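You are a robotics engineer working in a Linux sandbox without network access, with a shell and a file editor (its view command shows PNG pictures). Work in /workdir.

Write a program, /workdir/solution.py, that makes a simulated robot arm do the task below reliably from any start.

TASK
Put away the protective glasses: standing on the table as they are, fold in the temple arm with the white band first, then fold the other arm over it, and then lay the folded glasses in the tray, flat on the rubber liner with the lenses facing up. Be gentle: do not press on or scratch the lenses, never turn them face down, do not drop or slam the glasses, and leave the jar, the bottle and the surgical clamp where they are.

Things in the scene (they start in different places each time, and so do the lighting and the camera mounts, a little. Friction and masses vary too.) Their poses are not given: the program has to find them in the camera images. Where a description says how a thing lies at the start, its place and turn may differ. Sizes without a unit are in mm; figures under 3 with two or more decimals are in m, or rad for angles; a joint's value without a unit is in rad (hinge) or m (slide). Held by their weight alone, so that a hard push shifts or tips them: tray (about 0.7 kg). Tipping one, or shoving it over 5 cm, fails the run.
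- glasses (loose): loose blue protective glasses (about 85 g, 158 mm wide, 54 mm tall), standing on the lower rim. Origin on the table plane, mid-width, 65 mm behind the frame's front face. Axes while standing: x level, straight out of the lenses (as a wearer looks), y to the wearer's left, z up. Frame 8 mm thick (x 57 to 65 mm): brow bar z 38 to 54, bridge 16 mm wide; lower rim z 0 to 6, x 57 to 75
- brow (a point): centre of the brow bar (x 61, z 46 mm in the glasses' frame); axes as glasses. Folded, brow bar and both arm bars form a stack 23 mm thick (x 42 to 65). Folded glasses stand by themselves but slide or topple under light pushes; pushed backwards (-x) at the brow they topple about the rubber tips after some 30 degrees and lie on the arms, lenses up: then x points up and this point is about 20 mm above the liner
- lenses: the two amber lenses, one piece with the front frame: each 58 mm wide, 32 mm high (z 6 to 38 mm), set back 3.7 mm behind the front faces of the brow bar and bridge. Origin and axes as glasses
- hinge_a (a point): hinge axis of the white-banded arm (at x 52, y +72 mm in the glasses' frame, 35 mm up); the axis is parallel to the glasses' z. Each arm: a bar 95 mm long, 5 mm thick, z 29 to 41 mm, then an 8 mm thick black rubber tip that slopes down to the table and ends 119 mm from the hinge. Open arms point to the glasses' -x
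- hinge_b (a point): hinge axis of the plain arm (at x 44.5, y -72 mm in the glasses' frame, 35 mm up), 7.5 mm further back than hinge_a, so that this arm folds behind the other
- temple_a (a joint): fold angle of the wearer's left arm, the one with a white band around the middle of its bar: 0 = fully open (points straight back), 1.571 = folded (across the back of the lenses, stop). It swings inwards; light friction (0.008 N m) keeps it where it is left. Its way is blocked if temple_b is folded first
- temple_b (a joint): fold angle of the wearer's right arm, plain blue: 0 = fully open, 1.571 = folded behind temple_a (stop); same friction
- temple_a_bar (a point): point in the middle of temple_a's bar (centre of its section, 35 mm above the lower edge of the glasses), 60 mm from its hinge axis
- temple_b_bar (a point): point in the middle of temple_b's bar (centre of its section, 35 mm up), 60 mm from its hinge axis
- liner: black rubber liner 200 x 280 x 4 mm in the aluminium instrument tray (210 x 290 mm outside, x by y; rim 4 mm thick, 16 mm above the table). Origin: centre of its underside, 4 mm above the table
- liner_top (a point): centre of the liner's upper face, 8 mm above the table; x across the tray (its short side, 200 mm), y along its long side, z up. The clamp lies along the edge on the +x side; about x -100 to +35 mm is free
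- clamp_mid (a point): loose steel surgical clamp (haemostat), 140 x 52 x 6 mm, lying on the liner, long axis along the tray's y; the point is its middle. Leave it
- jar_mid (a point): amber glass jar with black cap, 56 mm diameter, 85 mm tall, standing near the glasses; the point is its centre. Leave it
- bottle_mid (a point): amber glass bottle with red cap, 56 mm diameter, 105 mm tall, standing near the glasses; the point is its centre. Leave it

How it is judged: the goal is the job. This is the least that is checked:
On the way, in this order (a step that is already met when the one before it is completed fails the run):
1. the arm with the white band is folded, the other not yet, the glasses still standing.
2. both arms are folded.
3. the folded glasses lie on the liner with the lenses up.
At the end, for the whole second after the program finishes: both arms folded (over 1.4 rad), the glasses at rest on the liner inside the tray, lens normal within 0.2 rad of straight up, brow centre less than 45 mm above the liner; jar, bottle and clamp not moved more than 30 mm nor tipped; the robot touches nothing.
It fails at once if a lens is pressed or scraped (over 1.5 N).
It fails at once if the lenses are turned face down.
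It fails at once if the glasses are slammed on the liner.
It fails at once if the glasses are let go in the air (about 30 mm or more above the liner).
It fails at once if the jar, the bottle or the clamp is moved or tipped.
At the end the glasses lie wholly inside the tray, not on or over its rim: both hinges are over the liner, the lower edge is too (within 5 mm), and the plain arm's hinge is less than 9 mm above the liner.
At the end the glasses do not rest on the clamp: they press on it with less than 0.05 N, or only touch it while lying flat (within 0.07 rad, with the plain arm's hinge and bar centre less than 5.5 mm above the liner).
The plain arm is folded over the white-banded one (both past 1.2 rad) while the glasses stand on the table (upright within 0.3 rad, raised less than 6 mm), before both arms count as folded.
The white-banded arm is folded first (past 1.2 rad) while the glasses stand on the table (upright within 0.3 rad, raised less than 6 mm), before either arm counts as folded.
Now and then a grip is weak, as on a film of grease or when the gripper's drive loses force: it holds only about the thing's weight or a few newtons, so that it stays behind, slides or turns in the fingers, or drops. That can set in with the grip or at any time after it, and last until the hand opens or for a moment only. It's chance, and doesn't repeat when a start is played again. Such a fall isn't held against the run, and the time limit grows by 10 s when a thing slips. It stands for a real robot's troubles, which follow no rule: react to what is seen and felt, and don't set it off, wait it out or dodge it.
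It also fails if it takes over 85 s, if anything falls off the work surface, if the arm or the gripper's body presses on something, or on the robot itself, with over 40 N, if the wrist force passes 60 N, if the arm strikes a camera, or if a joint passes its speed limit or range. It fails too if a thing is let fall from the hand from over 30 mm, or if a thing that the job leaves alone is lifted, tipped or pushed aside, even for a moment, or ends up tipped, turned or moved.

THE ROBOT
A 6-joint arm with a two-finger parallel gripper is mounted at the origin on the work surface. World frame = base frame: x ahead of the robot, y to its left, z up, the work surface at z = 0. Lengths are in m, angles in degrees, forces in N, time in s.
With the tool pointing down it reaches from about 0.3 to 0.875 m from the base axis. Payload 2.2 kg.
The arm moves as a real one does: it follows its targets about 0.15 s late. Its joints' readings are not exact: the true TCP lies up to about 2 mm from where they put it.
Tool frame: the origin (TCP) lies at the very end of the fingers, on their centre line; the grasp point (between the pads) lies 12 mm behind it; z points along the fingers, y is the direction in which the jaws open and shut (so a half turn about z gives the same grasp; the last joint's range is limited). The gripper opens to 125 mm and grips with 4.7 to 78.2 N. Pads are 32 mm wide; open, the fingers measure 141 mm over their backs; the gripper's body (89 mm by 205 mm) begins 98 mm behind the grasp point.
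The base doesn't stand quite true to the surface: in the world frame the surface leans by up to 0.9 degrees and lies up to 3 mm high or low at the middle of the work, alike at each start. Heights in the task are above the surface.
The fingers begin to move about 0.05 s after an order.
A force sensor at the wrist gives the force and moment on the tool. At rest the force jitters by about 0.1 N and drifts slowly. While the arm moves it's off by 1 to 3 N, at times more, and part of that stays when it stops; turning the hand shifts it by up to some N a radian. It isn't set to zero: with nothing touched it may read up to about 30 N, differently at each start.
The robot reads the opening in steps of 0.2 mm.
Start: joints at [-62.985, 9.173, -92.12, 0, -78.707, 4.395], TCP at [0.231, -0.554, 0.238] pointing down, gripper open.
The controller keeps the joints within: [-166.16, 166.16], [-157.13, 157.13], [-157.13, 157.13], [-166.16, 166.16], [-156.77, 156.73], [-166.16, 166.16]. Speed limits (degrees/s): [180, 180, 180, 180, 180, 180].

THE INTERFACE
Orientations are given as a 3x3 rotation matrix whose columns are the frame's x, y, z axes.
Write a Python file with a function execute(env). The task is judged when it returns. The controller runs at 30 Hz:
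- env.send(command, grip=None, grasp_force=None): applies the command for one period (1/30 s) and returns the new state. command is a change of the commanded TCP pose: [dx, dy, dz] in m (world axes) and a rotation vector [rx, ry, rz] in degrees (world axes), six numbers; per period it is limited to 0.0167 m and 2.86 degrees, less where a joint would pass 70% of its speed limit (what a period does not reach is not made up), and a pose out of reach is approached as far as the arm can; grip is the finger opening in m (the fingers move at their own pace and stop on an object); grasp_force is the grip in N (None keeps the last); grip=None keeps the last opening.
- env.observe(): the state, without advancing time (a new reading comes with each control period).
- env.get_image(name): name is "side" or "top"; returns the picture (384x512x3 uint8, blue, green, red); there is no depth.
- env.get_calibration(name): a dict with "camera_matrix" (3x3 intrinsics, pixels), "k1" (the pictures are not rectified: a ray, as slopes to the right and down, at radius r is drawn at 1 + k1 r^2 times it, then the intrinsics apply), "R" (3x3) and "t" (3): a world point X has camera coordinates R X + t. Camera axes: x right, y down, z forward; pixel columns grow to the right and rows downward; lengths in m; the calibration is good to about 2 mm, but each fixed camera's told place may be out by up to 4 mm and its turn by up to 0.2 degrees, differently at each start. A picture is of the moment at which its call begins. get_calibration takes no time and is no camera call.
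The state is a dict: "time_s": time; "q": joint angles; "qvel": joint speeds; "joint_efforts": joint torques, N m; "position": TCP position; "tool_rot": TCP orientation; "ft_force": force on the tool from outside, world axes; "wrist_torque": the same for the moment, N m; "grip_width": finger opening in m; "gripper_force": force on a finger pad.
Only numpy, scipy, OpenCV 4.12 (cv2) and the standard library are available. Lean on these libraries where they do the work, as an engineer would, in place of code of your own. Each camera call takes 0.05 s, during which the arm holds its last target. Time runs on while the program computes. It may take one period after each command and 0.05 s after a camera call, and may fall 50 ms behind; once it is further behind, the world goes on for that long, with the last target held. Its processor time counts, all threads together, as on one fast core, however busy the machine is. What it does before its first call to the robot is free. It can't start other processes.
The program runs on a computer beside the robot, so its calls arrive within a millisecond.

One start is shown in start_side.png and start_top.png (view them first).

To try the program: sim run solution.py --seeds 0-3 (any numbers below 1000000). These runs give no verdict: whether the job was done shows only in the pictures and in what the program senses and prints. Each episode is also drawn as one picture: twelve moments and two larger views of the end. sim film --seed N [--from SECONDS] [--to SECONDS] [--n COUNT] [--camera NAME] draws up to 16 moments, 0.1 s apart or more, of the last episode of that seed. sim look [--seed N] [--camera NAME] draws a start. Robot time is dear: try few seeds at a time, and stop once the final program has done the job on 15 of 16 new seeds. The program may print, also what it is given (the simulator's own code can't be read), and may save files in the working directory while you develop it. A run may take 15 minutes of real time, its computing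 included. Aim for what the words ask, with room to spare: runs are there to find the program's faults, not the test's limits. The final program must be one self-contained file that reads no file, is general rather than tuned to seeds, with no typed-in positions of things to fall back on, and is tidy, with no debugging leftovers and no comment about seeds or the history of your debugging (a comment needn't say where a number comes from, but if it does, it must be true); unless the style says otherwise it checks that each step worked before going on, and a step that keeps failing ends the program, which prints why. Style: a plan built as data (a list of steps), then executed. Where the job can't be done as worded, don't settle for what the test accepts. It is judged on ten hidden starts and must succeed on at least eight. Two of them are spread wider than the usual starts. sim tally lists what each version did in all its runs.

```bash
cd /workdir; ls -la; sim --help; nproc; python3 -V
```

View /workdir/start_side.png

View /workdir/start_top.png

```text
total 476
drwxr-xr-x  3 agent agent   4096 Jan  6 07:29 .
drwxr-xr-x 23 root  root    4096 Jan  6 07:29 ..
drwxr-xr-x  2 agent agent   4096 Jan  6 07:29 pics
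-rw-r--r--  1 agent agent 226500 Jan  1  1970 start_side.png
-rw-r--r--  1 agent agent 243343 Jan  1  1970 start_top.png
usage: sim [-h] {run,look,film,tally} ...

positional arguments:
  {run,look,film,tally}

options:
  -h, --help            show this help message and exit
4
Python 3.13.15
```

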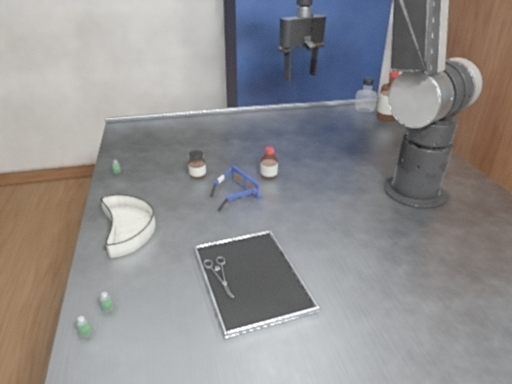

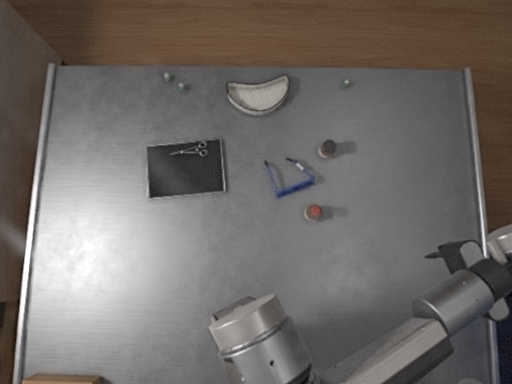

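```bash
cd /workdir; ls pics; for c in run look film tally; do sim $c --help; done; python3 -c "
import cv2,scipy,numpy;print(cv2.__version__,scipy.__version__,numpy.__version__)
a=cv2.imread('start_side.png')[130:230,170:300];b=cv2.imread('start_top.png')[125:225,230:360]
cv2.imwrite('z.png',numpy.vstack([cv2.resize(x,None,fx=7,fy=7,interpolation=cv2.INTER_CUBIC) for x in (a,b)]))"; pip list 2>/dev/null
```

View /workdir/z.png

```text
usage: sim run [-h] [--seeds SEEDS] [--film] program

positional arguments:
  program

options:
  -h, --help     show this help message and exit
  --seeds SEEDS
  --film
usage: sim look [-h] [--seed SEED] [--camera CAMERA]

options:
  -h, --help       show this help message and exit
  --seed SEED
  --camera CAMERA
usage: sim film [-h] [--seed SEED] [--from START] [--to STOP] [--n N]
                [--camera CAMERA]

options:
  -h, --help       show this help message and exit
  --seed SEED
  --from START
  --to STOP
  --n N
  --camera CAMERA
usage: sim tally [-h] [program]

positional arguments:
  program

options:
  -h, --help  show this help message and exit
4.12.0 1.16.1 2.3.5
```

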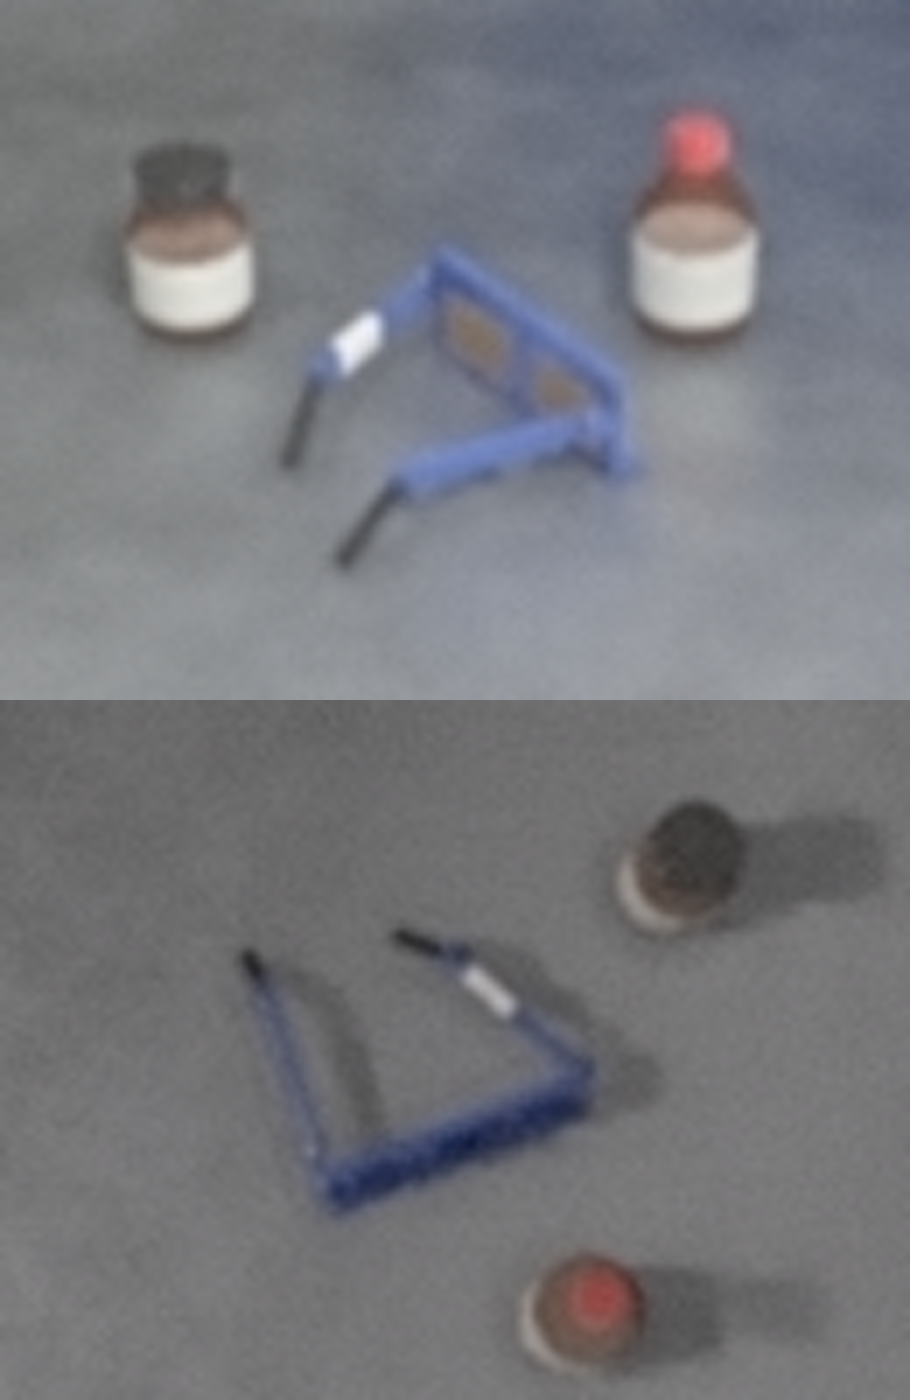

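```bash
cd /workdir; mkdir -p data; cat > cap.py <<'E'
import pickle,glob,numpy as np
def execute(env):
    d={n:dict(cal=env.get_calibration(n),im=[env.get_image(n) for _ in range(4)]) for n in('side','top')}
    d['s']=env.observe()
    k=len(glob.glob('/workdir/data/c*.pkl'))
    import os,time
    f='/workdir/data/c%d_%d.pkl'%(time.time()*1000,os.getpid())
    pickle.dump(d,open(f,'wb'));print(f)
    np.set_printoptions(precision=4,suppress=True)
    print(d['s'],d['side']['cal'],d['top']['cal'])
E
time sim run cap.py --seeds 0-11 > cap.log; head -60 cap.log; grep -i -E "seed|pkl" cap.log; ls data pics
```

```text
seed 0: ran (1.7 s)
  peaks (forces smoothed over 0.04 s; joint_speed as a share of its limit): {'wrist_N': 0.81, 'joint_speed': 0.0}
  printed:
    /workdir/data/c1799220725892_894.pkl
    {'time_s': 0.4, 'q': array([-62.9857,   9.5412, -92.6986,   0.1325, -78.7122,   4.3938]), 'qvel': array([-0.0739,  0.2809, -0.3088,  0.0345, -0.144 ,  0.0937]), 'joint_efforts': array([  0.1049, -40.3871,  29.7723,  -1.7924,  -0.1687,  -0.0219]), 'position': array([ 0.2289, -0.5482,  0.2292]), 'tool_rot': array([[ 0.3841, -0.9233, -0.0055],
           [-0.9231, -0.3842,  0.0158],
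           [-0.0167, -0.001 , -0.9999]]), 'ft_force': array([  3.3332,   7.3129, -12.3309]), 'wrist_torque': array([0.224 , 0.0127, 0.0589]), 'gripper_force': 0.0, 'grip_width': 0.12509499999999998} {'camera_matrix': array([[402.2297,   0.    , 256.4243],
           [  0.    , 402.2297, 192.9327],
           [  0.    ,   0.    ,   1.    ]]), 'k1': -0.04547770192475924, 'R': array([[-0.968 ,  0.2506, -0.0151],
           [ 0.1443,  0.5062, -0.8503],
           [-0.2054, -0.8252, -0.5261]]), 't': array([ 0.4943, -0.0317,  1.3089])} {'camera_matrix': array([[367.9365,   0.    , 252.3822],
           [  0.    , 367.9365, 191.2996],
           [  0.    ,   0.    ,   1.    ]]), 'k1': -0.04208523947892675, 'R': array([[ 0.0122, -0.9998,  0.0128],
           [-0.9792, -0.0146, -0.2026],
           [ 0.2028, -0.0101, -0.9792]]), 't': array([0.014 , 0.5106, 1.2741])}
seed 1: ran (1.7 s)
  peaks (forces smoothed over 0.04 s; joint_speed as a share of its limit): {'wrist_N': 0.81, 'joint_speed': 0.0}
  printed:
    /workdir/data/c1799220725892_895.pkl
    {'time_s': 0.4, 'q': array([-62.9867,   9.5402, -92.698 ,   0.1337, -78.7125,   4.3949]), 'qvel': array([ 0.0188,  0.3233, -0.2964,  0.0145, -0.0681, -0.0076]), 'joint_efforts': array([  0.0813, -40.3782,  29.7832,  -1.8093,  -0.1443,  -0.0042]), 'position': array([ 0.2289, -0.5483,  0.2292]), 'tool_rot': array([[ 0.3841, -0.9233, -0.0055],
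           [-0.9231, -0.3841,  0.0158],
           [-0.0167, -0.001 , -0.9999]]), 'ft_force': array([ 1.1204, -6.8369, -3.2358]), 'wrist_torque': array([0.0234, 0.0144, 0.0082]), 'gripper_force': 0.0, 'grip_width': 0.12509499999999998} {'camera_matrix': array([[402.2297,   0.    , 256.4243],
           [  0.    , 402.2297, 192.9327],
           [  0.    ,   0.    ,   1.    ]]), 'k1': -0.04547770192475924, 'R': array([[-0.9589,  0.2834, -0.0134],
           [ 0.1571,  0.491 , -0.8569],
           [-0.2362, -0.8238, -0.5153]]), 't': array([ 0.4709, -0.0272,  1.3232])} {'camera_matrix': array([[367.9365,   0.    , 252.3822],
           [  0.    , 367.9365, 191.2996],
           [  0.    ,   0.    ,   1.    ]]), 'k1': -0.04208523947892675, 'R': array([[-0.1092, -0.994 ,  0.0101],
           [-0.972 ,  0.1047, -0.2103],
           [ 0.2079, -0.0327, -0.9776]]), 't': array([0.0669, 0.5115, 1.2553])}
seed 2: ran (1.7 s)
  peaks (forces smoothed over 0.04 s; joint_speed as a share of its limit): {'wrist_N': 0.81, 'joint_speed': 0.0}
  printed:
    /workdir/data/c1799220725893_893.pkl
    {'time_s': 0.4, 'q': array([-62.9872,   9.5403, -92.6984,   0.1336, -78.7106,   4.3938]), 'qvel': array([-0.0316,  0.2053, -0.2481,  0.0598, -0.0098, -0.0176]), 'joint_efforts': array([  0.0771, -40.377 ,  29.778 ,  -1.8005,  -0.1463,  -0.0049]), 'position': array([ 0.2289, -0.5483,  0.2292]), 'tool_rot': array([[ 0.3841, -0.9233, -0.0055],
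           [-0.9231, -0.3842,  0.0158],
           [-0.0167, -0.001 , -0.9999]]), 'ft_force': array([ -0.4252,  -2.7584, -10.9823]), 'wrist_torque': array([ 0.0743, -0.1374,  0.0342]), 'gripper_force': 0.0, 'grip_width': 0.12509499999999998} {'camera_matrix': array([[402.2297,   0.    , 256.4243],
           [  0.    , 402.2297, 192.9327],
           [  0.    ,   0.    ,   1.    ]]), 'k1': -0.04547770192475924, 'R': array([[-0.9687,  0.2482,  0.0058],
           [ 0.124 ,  0.5039, -0.8548],
           [-0.215 , -0.8273, -0.5189]]), 't': array([ 0.4822, -0.0122,  1.3214])} {'camera_matrix': array([[367.9365,   0.    , 252.3822],
           [  0.    , 367.9365, 191.2996],
           [  0.    ,   0.    ,   1.    ]]), 'k1': -0.04208523947892675, 'R': array([[ 0.0028, -0.9999, -0.0151],
           [-0.9793,  0.0003, -0.2026],
           [ 0.2026,  0.0153, -0.9792]]), 't': array([0.0458, 0.5046, 1.2567])}
seed 3: ran (1.7 s)
  peaks (forces smoothed over 0.04 s; joint_speed as a share of its limit): {'wrist_N': 0.81, 'joint_speed': 0.0}
  printed:
    /workdir/data/c1799220725909_896.pkl
    {'time_s': 0.4, 'q': array([-62.9873,   9.5409, -92.6987,   0.1334, -78.7134,   4.3962]), 'qvel': array([-0.0928,  0.3026, -0.3421,  0.0648, -0.218 ,  0.0915]), 'joint_efforts': array([  0.0496, -40.3968,  29.7733,  -1.7918,  -0.1383,   0.0336]), 'position': array([ 0.2289, -0.5482,  0.2292]), 'tool_rot': array([[ 0.3841, -0.9233, -0.0055],
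           [-0.9231, -0.3841,  0.0159],
           [-0.0168, -0.001 , -0.9999]]), 'ft_force': array([ 3.1798, -0.0296, -0.0697]), 'wrist_torque': array([-0.0038, -0.0199,  0.0323]), 'gripper_force': 0.0, 'grip_width': 0.12509499999999998} {'camera_matrix': array([[402.2297,   0.    , 256.4243],
           [  0.    , 402.2297, 192.9327],
           [  0.    ,   0.    ,   1.    ]]), 'k1': -0.04547770192475924, 'R': array([[-0.9613,  0.2756, -0.0008],
           [ 0.1469,  0.5099, -0.8476],
           [-0.2332, -0.8149, -0.5306]]), 't': array([ 0.4699, -0.0528,  1.3295])} {'camera_matrix': array([[367.9365,   0.    , 252.3822],
           [  0.    , 367.9365, 191.2996],
           [  0.    ,   0.    ,   1.    ]]), 'k1': -0.04208523947892675, 'R': array([[ 0.0147, -0.9999,  0.0078],
           [-0.9858, -0.0158, -0.1672],
           [ 0.1673, -0.0052, -0.9859]]), 't': array([0.0086, 0.4934, 1.3029])}
seed 0: ran (1.7 s)
    /workdir/data/c1799220725892_894.pkl
seed 1: ran (1.7 s)
    /workdir/data/c1799220725892_895.pkl
seed 2: ran (1.7 s)
    /workdir/data/c1799220725893_893.pkl
seed 3: ran (1.7 s)
    /workdir/data/c1799220725909_896.pkl
seed 4: ran (1.7 s)
    /workdir/data/c1799220729444_2381.pkl
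seed 5: ran (1.7 s)
    /workdir/data/c1799220729444_2383.pkl
seed 6: ran (1.7 s)
    /workdir/data/c1799220729431_2387.pkl
seed 7: ran (1.7 s)
    /workdir/data/c1799220729527_2390.pkl
seed 8: ran (1.7 s)
    /workdir/data/c1799220732706_3869.pkl
seed 9: ran (1.7 s)
    /workdir/data/c1799220732892_3872.pkl
seed 10: ran (1.7 s)
    /workdir/data/c1799220733235_3875.pkl
seed 11: ran (1.7 s)
    /workdir/data/c1799220733240_3878.pkl
data:
c1799220725892_894.pkl
c1799220725892_895.pkl
c1799220725893_893.pkl
c1799220725909_896.pkl
c1799220729431_2387.pkl
c1799220729444_2381.pkl
c1799220729444_2383.pkl
c1799220729527_2390.pkl
c1799220732706_3869.pkl
c1799220732892_3872.pkl
c1799220733235_3875.pkl
c1799220733240_3878.pkl

pics:

real	0m11.389s
user	0m0.029s
sys	0m0.000s
```

```bash
cd /workdir; i=0; for f in $(grep -o "/workdir/data/c.*pkl" cap.log); do mv $f data/s$i.pkl; i=$((i+1)); done
python3 -c "
import cv2,pickle,numpy as np
D=[pickle.load(open(f'data/s{i}.pkl','rb')) for i in range(12)]
for n in('top','side'):
  I=[d[n]['im'][0] for d in D]
  cv2.imwrite(n+'_all.png',np.vstack([np.hstack(I[i:i+4]) for i in(0,4,8)]))
  a=np.array(D[0][n]['im']).astype(float);print(a.std(0).mean())
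  for d in D[:3]:
    c=d[n]['cal'];print(-c['R'].T@c['t'])
"
```

View /workdir/top_all.png

View /workdir/side_all.png

```text
1.6457694737503459
[0.2414519  0.03432856 1.35079993]
[0.24341118 0.05406056 1.33406468]
[0.23948325 0.02634873 1.33336138]
0.9823543636546808
[0.75189611 0.97236116 0.66915751]
[0.76835144 0.96995454 0.66489146]
[0.75273922 0.97971949 0.67243139]
```

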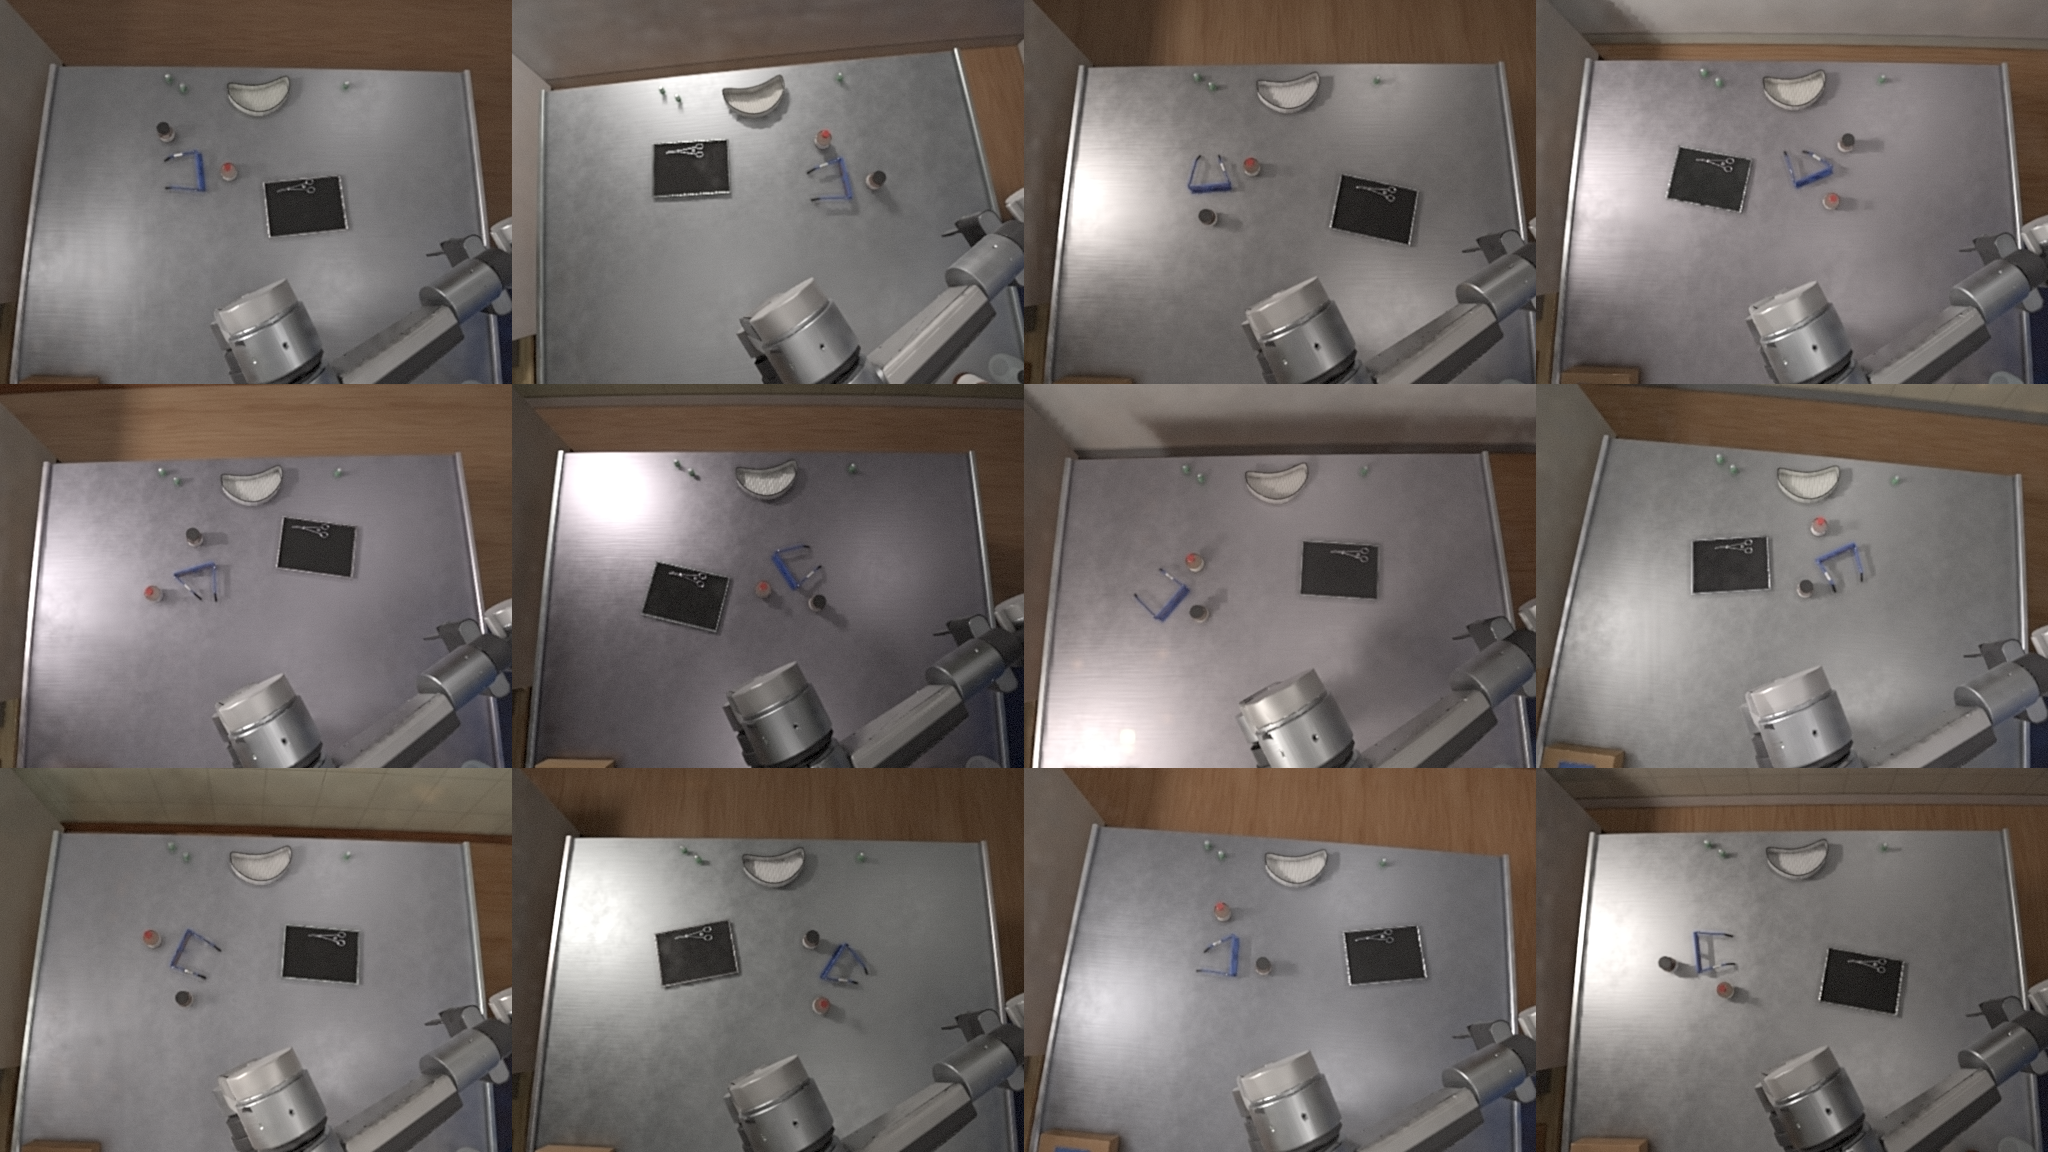

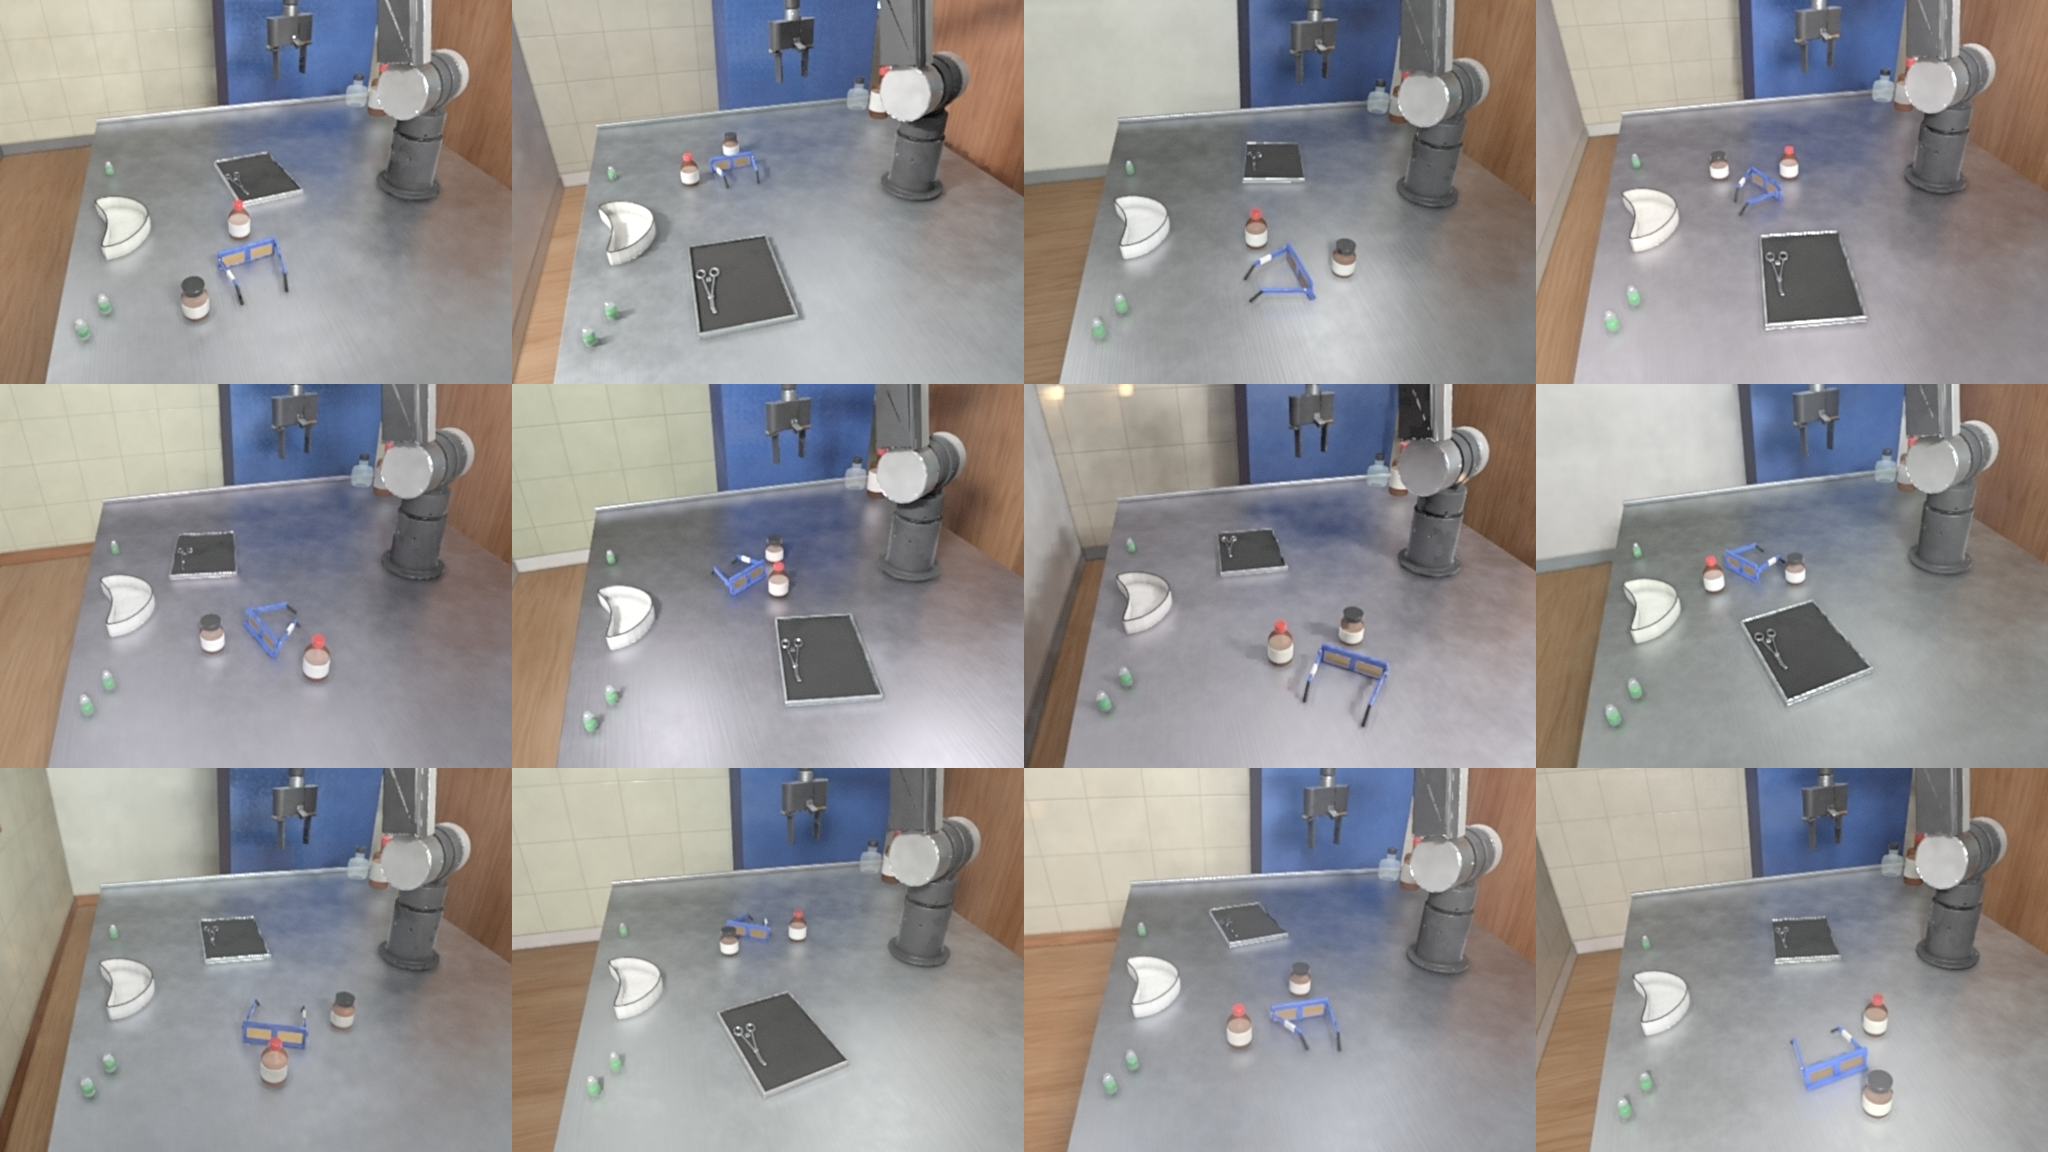

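```bash
cd /workdir; cat > ex1.py <<'E'
import pickle,numpy as np,cv2
from scipy.spatial.transform import Rotation as Ro
def down(yaw): return Ro.from_euler('z',yaw,degrees=True)*Ro.from_euler('x',180,degrees=True)
def execute(env):
    s=env.observe();L=[];ims={}
    P=[s['position'].copy(),Ro.from_matrix(s['tool_rot'])];print(s)
    def snd(d,g=None):
        s=env.send(d,grip=g);L.append((P[0].copy(),P[1].as_matrix(),s));return s
    def mv(p,R,T,g=None,w=15):
        p=np.array(p);dp=p-P[0];dr=(R*P[1].inv()).as_rotvec();n=int(T*30);u0=0
        for i in range(1,n+1):
            t=i/n;u=t*t*(3-2*t);d=u-u0;u0=u
            P[0]=P[0]+dp*d;P[1]=Ro.from_rotvec(dr*d)*P[1]
            snd(np.r_[dp*d,np.degrees(dr*d)],g)
        for i in range(w):s=snd(np.zeros(6))
        print(np.round((s['position']-P[0])*1e3,1),np.round((Ro.from_matrix(s['tool_rot'])*P[1].inv()).as_rotvec(degrees=True),2),np.round(s['q'],1),np.round(s['ft_force'],1))
    mv([.55,0,.3],down(0),2.2)
    mv([.6,.55,.33],down(75),2.2);ims['a']=env.get_image('side')
    mv([.6,.55,.33],down(75),.1,0.,25);ims['b']=env.get_image('side')
    mv([.6,.55,.33],down(-15),1.5);ims['c']=env.get_image('side')
    mv([.45,.1,.25],Ro.from_euler('xy',[25,35],degrees=True)*down(0),2.2)
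    mv([.42,.1,.04],down(0),1.6)
    f0=L[-1][2]['ft_force']
    for i in range(150):
        P[0]=P[0]+[0,0,-.0005];s=snd([0,0,-.0005,0,0,0])
        if s['ft_force'][2]-f0[2]>5:break
    for i in range(10):snd(np.zeros(6))
    mv([.42,.1,.04],down(0),.5)
    pickle.dump((L,ims,env.get_calibration('side')),open('/workdir/data/ex1.pkl','wb'))
E
sim run ex1.py --seeds 0; python3 -c "
import pickle,cv2,numpy as np
L,ims,c=pickle.load(open('data/ex1.pkl','rb'))
cv2.imwrite('z.png',np.hstack([cv2.resize(ims[k][:300,130:430],None,fx=2.2,fy=2.2,interpolation=cv2.INTER_CUBIC) for k in 'abc']))
np.set_printoptions(precision=1,suppress=True,linewidth=150)
for p,R,s in L[:85:4]+L[-60:-15]:print(round(s['time_s'],2),p*1e3,(s['position']-p)*1e3,s['ft_force'])
print([round(s['grip_width']*1e3,1) for p,R,s in L[160:195]])
"
```

View /workdir/z.png

```text
seed 0: ran (19.48 s)
  peaks (forces smoothed over 0.04 s; joint_speed as a share of its limit): {'wrist_N': 29.16, 'joint_speed': 0.48}
  printed:
    {'time_s': 0.0, 'q': array([-62.98312421,   9.53271569, -92.68514527,   0.13327764,
           -78.70919865,   4.39191223]), 'qvel': array([ 0.01258214,  0.35590358, -0.7212331 ,  0.09579274, -0.23323922,
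           -0.01582121]), 'joint_efforts': array([ 8.99316332e-02, -4.03338055e+01,  2.97695223e+01, -1.80601132e+00,
           -1.52526134e-01,  7.54132233e-03]), 'position': array([ 0.22904188, -0.54837192,  0.22938671]), 'tool_rot': array([[ 0.38421671, -0.92322762, -0.00531717],
           [-0.92309892, -0.38425213,  0.01544961],
           [-0.01630664, -0.00102773, -0.99986651]]), 'ft_force': array([  3.7797292 ,   7.31012802, -12.24736577]), 'wrist_torque': array([ 0.22803146, -0.01404244,  0.06295122]), 'gripper_force': 0.0, 'grip_width': 0.12509499999999998}
    [ 1.5 -6.2  9.1] [-0.07 -0.93 -0.04] [  4.2   0.1 -94.3  -0.1 -84.7   4.3] [ -3.5   4.5 -13.2]
    [ 1.1 -5.1  8.4] [ 0.82 -0.26  0.08] [ 45.2  41.5 -38.9   0.4 -98.8 -29.8] [ -3.2  -3.9 -13.2]
    [ 1.8 -5.5  9.1] [ 0.89 -0.3   0.02] [ 45.2  41.5 -38.9   0.4 -98.8 -29.8] [ -2.9  -4.  -13. ]
    [ 1.8 -5.5  9.2] [-0.27 -0.88  0.88] [ 45.8  42.  -38.2  -0.8 -99.3  59.8] [ -2.7   5.5 -12.7]
    [ 1.8 -5.1  9.2] [ 0.17 -1.27  0.42] [  -2.7   19.4  -85.5   24.7 -108.3    5.3] [-2.2  4.5 -8.3]
    [ 2.2 -5.6  9.7] [-0.02 -0.97  0.83] [  19.    -4.4 -127.8   -0.4  -55.7   18.4] [ -3.7   4.2 -13. ]
    [ 1.3 -5.7  8.5] [-0.08 -0.87  0.88] [  19.1   -4.3 -127.9   -0.4  -55.6   18.4] [ -3.5   4.1 -13. ]
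seed 0 drawn, picture: /workdir/pics/film_13_0.png
1 run
0.03 [ 229.3 -548.   229.4] [-0.4 -0.1 -0.4] [  4.1   7.4 -12.7]
0.17 [ 234.3 -539.4  230.5] [-5.  -8.7 -0.6] [  3.1   7.1 -12.8]
0.3 [ 245.3 -520.6  233. ] [-10.2 -21.5   2.6] [  2.5   6.7 -12. ]
0.43 [ 261.5 -492.9  236.5] [-14.2 -31.9   4.2] [  2.5   5.8 -11.9]
0.57 [ 282. -458.  241.] [-18.2 -39.8   4.4] [  2.5   8.2 -14.8]
0.7 [ 305.8 -417.1  246.3] [-21.8 -46.2   3.9] [  0.5   6.8 -12.7]
0.83 [ 332.3 -371.9  252.1] [-24.4 -51.3   3.7] [ -0.7   6.  -12.7]
0.97 [ 360.5 -323.8  258.3] [-26.3 -54.7   3.6] [ -1.1   5.8 -14.2]
1.1 [ 389.5 -274.2  264.7] [-27.2 -56.6   3.6] [  0.3   6.9 -13.3]
1.23 [ 418.6 -224.6  271.1] [-27.4 -56.9   3.6] [ -0.3   7.8 -13. ]
1.37 [ 446.7 -176.4  277.3] [-27.6 -55.1   2.7] [ -1.5   9.8 -14.1]
1.5 [ 473.2 -131.2  283.1] [-26.5 -52.1   3.1] [ -0.7   8.  -12.5]
1.63 [497.1 -90.4 288.4] [-24.3 -47.6   3.7] [ -1.7   6.4 -11.1]
1.77 [517.5 -55.4 292.9] [-21.2 -41.6   4.2] [ -3.    8.3 -13.8]
1.9 [533.7 -27.8 296.4] [-17.2 -34.1   5. ] [ -2.    5.4 -12.7]
2.03 [544.8  -9.  298.8] [-12.3 -25.    5.8] [ -1.6   6.1 -12.5]
2.17 [549.8  -0.4 300. ] [ -6.1 -14.7   7.1] [ -3.6   5.6 -13.2]
2.3 [550.  -0. 300.] [-0.5 -7.1  8.4] [ -3.2   5.7 -12.5]
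2.43 [550.  -0. 300.] [ 0.8 -6.3  8.8] [ -3.6   4.4 -13.2]
2.57 [550.  -0. 300.] [ 1.3 -6.3  9.1] [ -3.5   4.3 -12.9]
2.7 [550.  -0. 300.] [ 1.5 -6.2  9.1] [ -3.5   4.5 -13.2]
2.83 [550.5   5.8 300.3] [  1.1 -11.3   8.8] [ -3.5   3.9 -12.9]
16.22 [420. 100.  -4.] [ 1.8 -5.5 11.2] [ -3.5   4.2 -12.8]
16.25 [420.  100.   -4.5] [ 1.8 -5.5 11.2] [ -3.4   4.  -12.8]
16.28 [420. 100.  -5.] [ 1.8 -5.5 11.1] [ -3.6   4.2 -12.9]
16.32 [420.  100.   -5.5] [ 1.8 -5.5 11.2] [ -3.6   4.4 -12.7]
16.35 [420. 100.  -6.] [ 1.8 -5.5 11.2] [ -3.6   4.1 -12.7]
16.38 [420.  100.   -6.5] [ 1.8 -5.4 11.2] [ -4.    4.1 -12.7]
16.42 [420. 100.  -7.] [ 1.8 -5.5 11.2] [ -3.9   3.8 -12.6]
16.45 [420.  100.   -7.5] [ 1.8 -5.4 11.2] [ -4.    4.1 -12.9]
16.48 [420. 100.  -8.] [ 1.8 -5.5 11.2] [ -3.3   4.3 -13. ]
16.52 [420.  100.   -8.5] [ 1.8 -5.5 11.1] [ -3.7   4.8 -12.6]
16.55 [420. 100.  -9.] [ 1.8 -5.5 11.2] [ -3.8   4.5 -12.9]
16.58 [420.  100.   -9.5] [ 1.8 -5.5 11.1] [ -3.7   4.4 -12.9]
16.62 [420. 100. -10.] [ 1.8 -5.5 11.2] [ -3.6   4.2 -12.9]
16.65 [420.  100.  -10.5] [ 1.8 -5.5 11.2] [ -3.6   4.3 -12.7]
16.68 [420. 100. -11.] [ 1.8 -5.5 11.2] [ -4.    4.5 -12.8]
16.72 [420.  100.  -11.5] [ 1.8 -5.5 11.2] [ -3.7   4.9 -12.8]
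16.75 [420. 100. -12.] [ 1.8 -5.5 11.2] [ -3.8   4.6 -12.7]
16.78 [420.  100.  -12.5] [ 1.8 -5.5 11.2] [ -3.9   4.8 -10.1]
16.82 [420. 100. -13.] [ 2.  -5.4 11.7] [ -5.    4.3 -10. ]
16.85 [420.  100.  -13.5] [ 2.2 -5.4 12.1] [-6.2  4.9 -3. ]
16.88 [420.  100.  -13.5] [ 2.2 -5.4 12.1] [-6.8  5.1  3.9]
16.92 [420.  100.  -13.5] [ 2.2 -5.4 12.1] [-8.3  5.3  9. ]
16.95 [420.  100.  -13.5] [ 2.2 -5.4 12.1] [-9.   5.4 12.3]
16.98 [420.  100.  -13.5] [ 2.2 -5.4 12. ] [-9.2  5.6 14.1]
17.02 [420.  100.  -13.5] [ 2.2 -5.3 12. ] [-9.7  5.6 14.8]
17.05 [420.  100.  -13.5] [ 2.2 -5.4 12. ] [-9.8  5.4 15.3]
17.08 [420.  100.  -13.5] [ 2.2 -5.4 12. ] [-9.9  5.5 15.5]
17.12 [420.  100.  -13.5] [ 2.2 -5.4 12. ] [-10.    5.6  15.5]
17.15 [420.  100.  -13.5] [ 2.2 -5.4 12. ] [-10.3   5.4  15.4]
17.18 [420.  100.  -13.5] [ 2.2 -5.4 12. ] [-10.2   5.5  15.5]
17.22 [420.  100.  -12.8] [ 2.2 -5.4 11.4] [-10.1   5.5  15.4]
17.25 [420.  100.  -10.9] [ 2.2 -5.4  9.4] [-10.5   5.6  15.6]
17.28 [420.  100.   -7.9] [ 2.2 -5.4  6.5] [-10.1   5.7  15.2]
17.32 [420.  100.   -4.1] [ 2.2 -5.4  2.7] [-8.8  5.5  9.6]
17.35 [420.  100.    0.4] [ 2.2 -5.4 -1.7] [-4.7  5.3 -5.2]
17.38 [420.  100.    5.3] [ 1.6 -5.7 -6.3] [ -1.5   4.4 -15.3]
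17.42 [420.  100.   10.6] [ -0.3  -6.4 -10. ] [ -5.1   3.9 -16.2]
17.45 [420.  100.   15.9] [ -1.4  -6.7 -12.4] [ -5.    3.9 -15.3]
17.48 [420.  100.   21.2] [ -1.5  -6.7 -13.6] [ -3.3   5.  -15.2]
17.52 [420.  100.   26.1] [ -1.1  -6.7 -13.7] [ -3.6   5.5 -15.2]
17.55 [420.  100.   30.6] [ -0.2  -6.4 -12.9] [ -3.5   5.3 -14.6]
17.58 [420.  100.   34.4] [  0.7  -6.  -11.3] [ -3.1   5.1 -13.2]
17.62 [420.  100.   37.4] [ 1.3 -5.8 -9.1] [ -2.7   5.7 -12.6]
17.65 [420.  100.   39.3] [ 1.8 -5.8 -6.2] [ -3.1   5.3 -12.8]
17.68 [420. 100.  40.] [ 2.  -5.7 -2.6] [ -4.7   5.1 -11.9]
[125.1, 125.1, 125.1, 123.9, 119.0, 111.9, 103.8, 95.2, 86.3, 77.0, 68.0, 58.9, 49.6, 40.4, 31.3, 22.1, 12.8, 6.3, 3.2, 1.6, 0.8, 0.4, 0.4, 0.4, 0.4, 0.4, 0.4, 0.4, 0.4, 0.4, 0.4, 0.4, 0.4, 0.4, 0.4]
```

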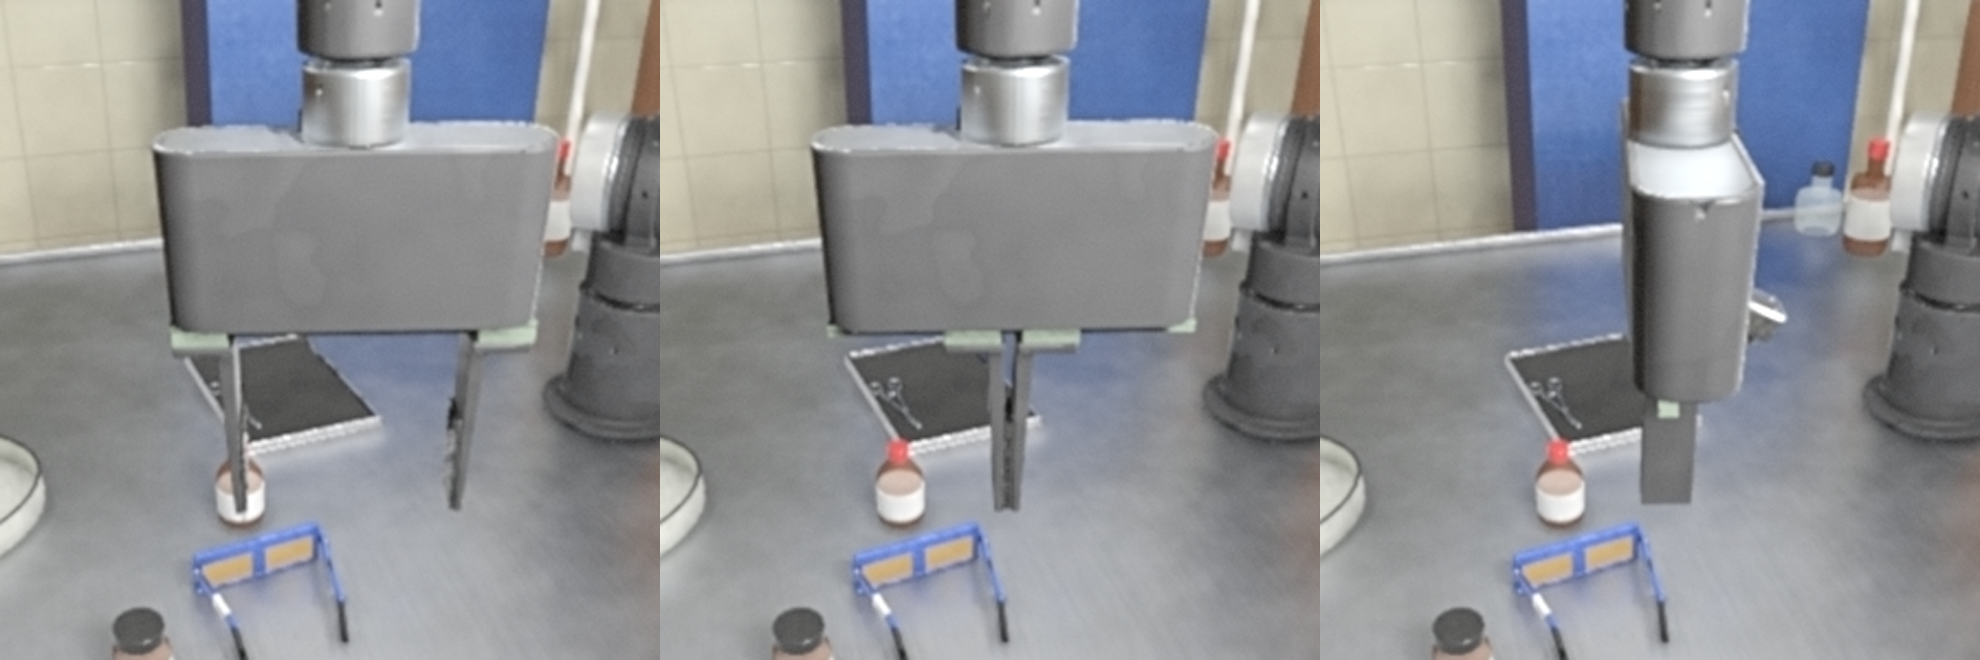

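```bash
cd /workdir; cat > kin.py <<'E'
import pickle,numpy as np,itertools
from scipy.spatial.transform import Rotation as Ro
from scipy.optimize import least_squares
L,_,_=pickle.load(open('data/ex1.pkl','rb'))
S=[s for _,_,s in L[::6]]
Q=np.radians([s['q'] for s in S]);P=np.array([s['position'] for s in S]);R=np.array([s['tool_rot'] for s in S])
def rots(q,sg):
    M=np.eye(3);o=[]
    for a,v,g in zip('zyyzyz',q,sg):M=M@Ro.from_euler(a,v*g).as_matrix();o.append(M)
    return o
best=[]
for sg in itertools.product([1,-1],repeat=6):
    X=np.array([rots(q,sg)[-1].T@r for q,r in zip(Q,R)]);best.append((X.std(0).max(),sg,X.mean(0)))
best.sort(key=lambda x:x[0]);print(best[:2]);sg=best[0][1]
A=np.array([np.hstack([np.eye(3)]+rots(q,sg)) for q in Q]).reshape(-1,21)
x=np.linalg.lstsq(A,P.ravel(),rcond=1e-6)[0];print(x.reshape(-1,3).round(4),abs(A@x-P.ravel()).max())
E
python3 kin.py
python3 -c "
import cv2,pickle,numpy as np
o=[]
for i,(u,v) in ((0,(250,268)),(6,(320,290)),(11,(298,292)),(2,(256,275))):
  d=pickle.load(open(f'data/s{i}.pkl','rb'));a=np.mean(d['side']['im'],0).astype('uint8')[v-50:v+55,u-55:u+55]
  o.append(cv2.resize(a,None,fx=7,fy=7,interpolation=cv2.INTER_CUBIC))
cv2.imwrite('z.png',np.vstack([np.hstack(o[:2]),np.hstack(o[2:])]))"
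```

View /workdir/z.png

```text
[(np.float64(2.5762474425553413e-16), (1, 1, -1, 1, -1, 1), array([[-1.00000000e+00, -1.14395431e-16, -4.91826235e-17],
       [ 1.21196735e-16, -1.00000000e+00,  3.24893330e-18],
       [-6.41408651e-17,  1.15487987e-17,  1.00000000e+00]])), (np.float64(0.23746873765780127), (1, 1, -1, -1, -1, 1), array([[-0.99421418, -0.01435186,  0.0320447 ],
       [ 0.02972635, -0.95879006,  0.10234194],
       [ 0.01473763,  0.10513569,  0.95835968]]))]
[[-0.      0.      0.1698]
 [ 0.      0.0053  0.1698]
 [-0.      0.0053  0.4041]
 [ 0.      0.0053  0.2722]
 [ 0.     -0.0309  0.2722]
 [-0.     -0.0309  0.1967]
 [ 0.     -0.      0.1967]] 1.8145207558717402e-15
```

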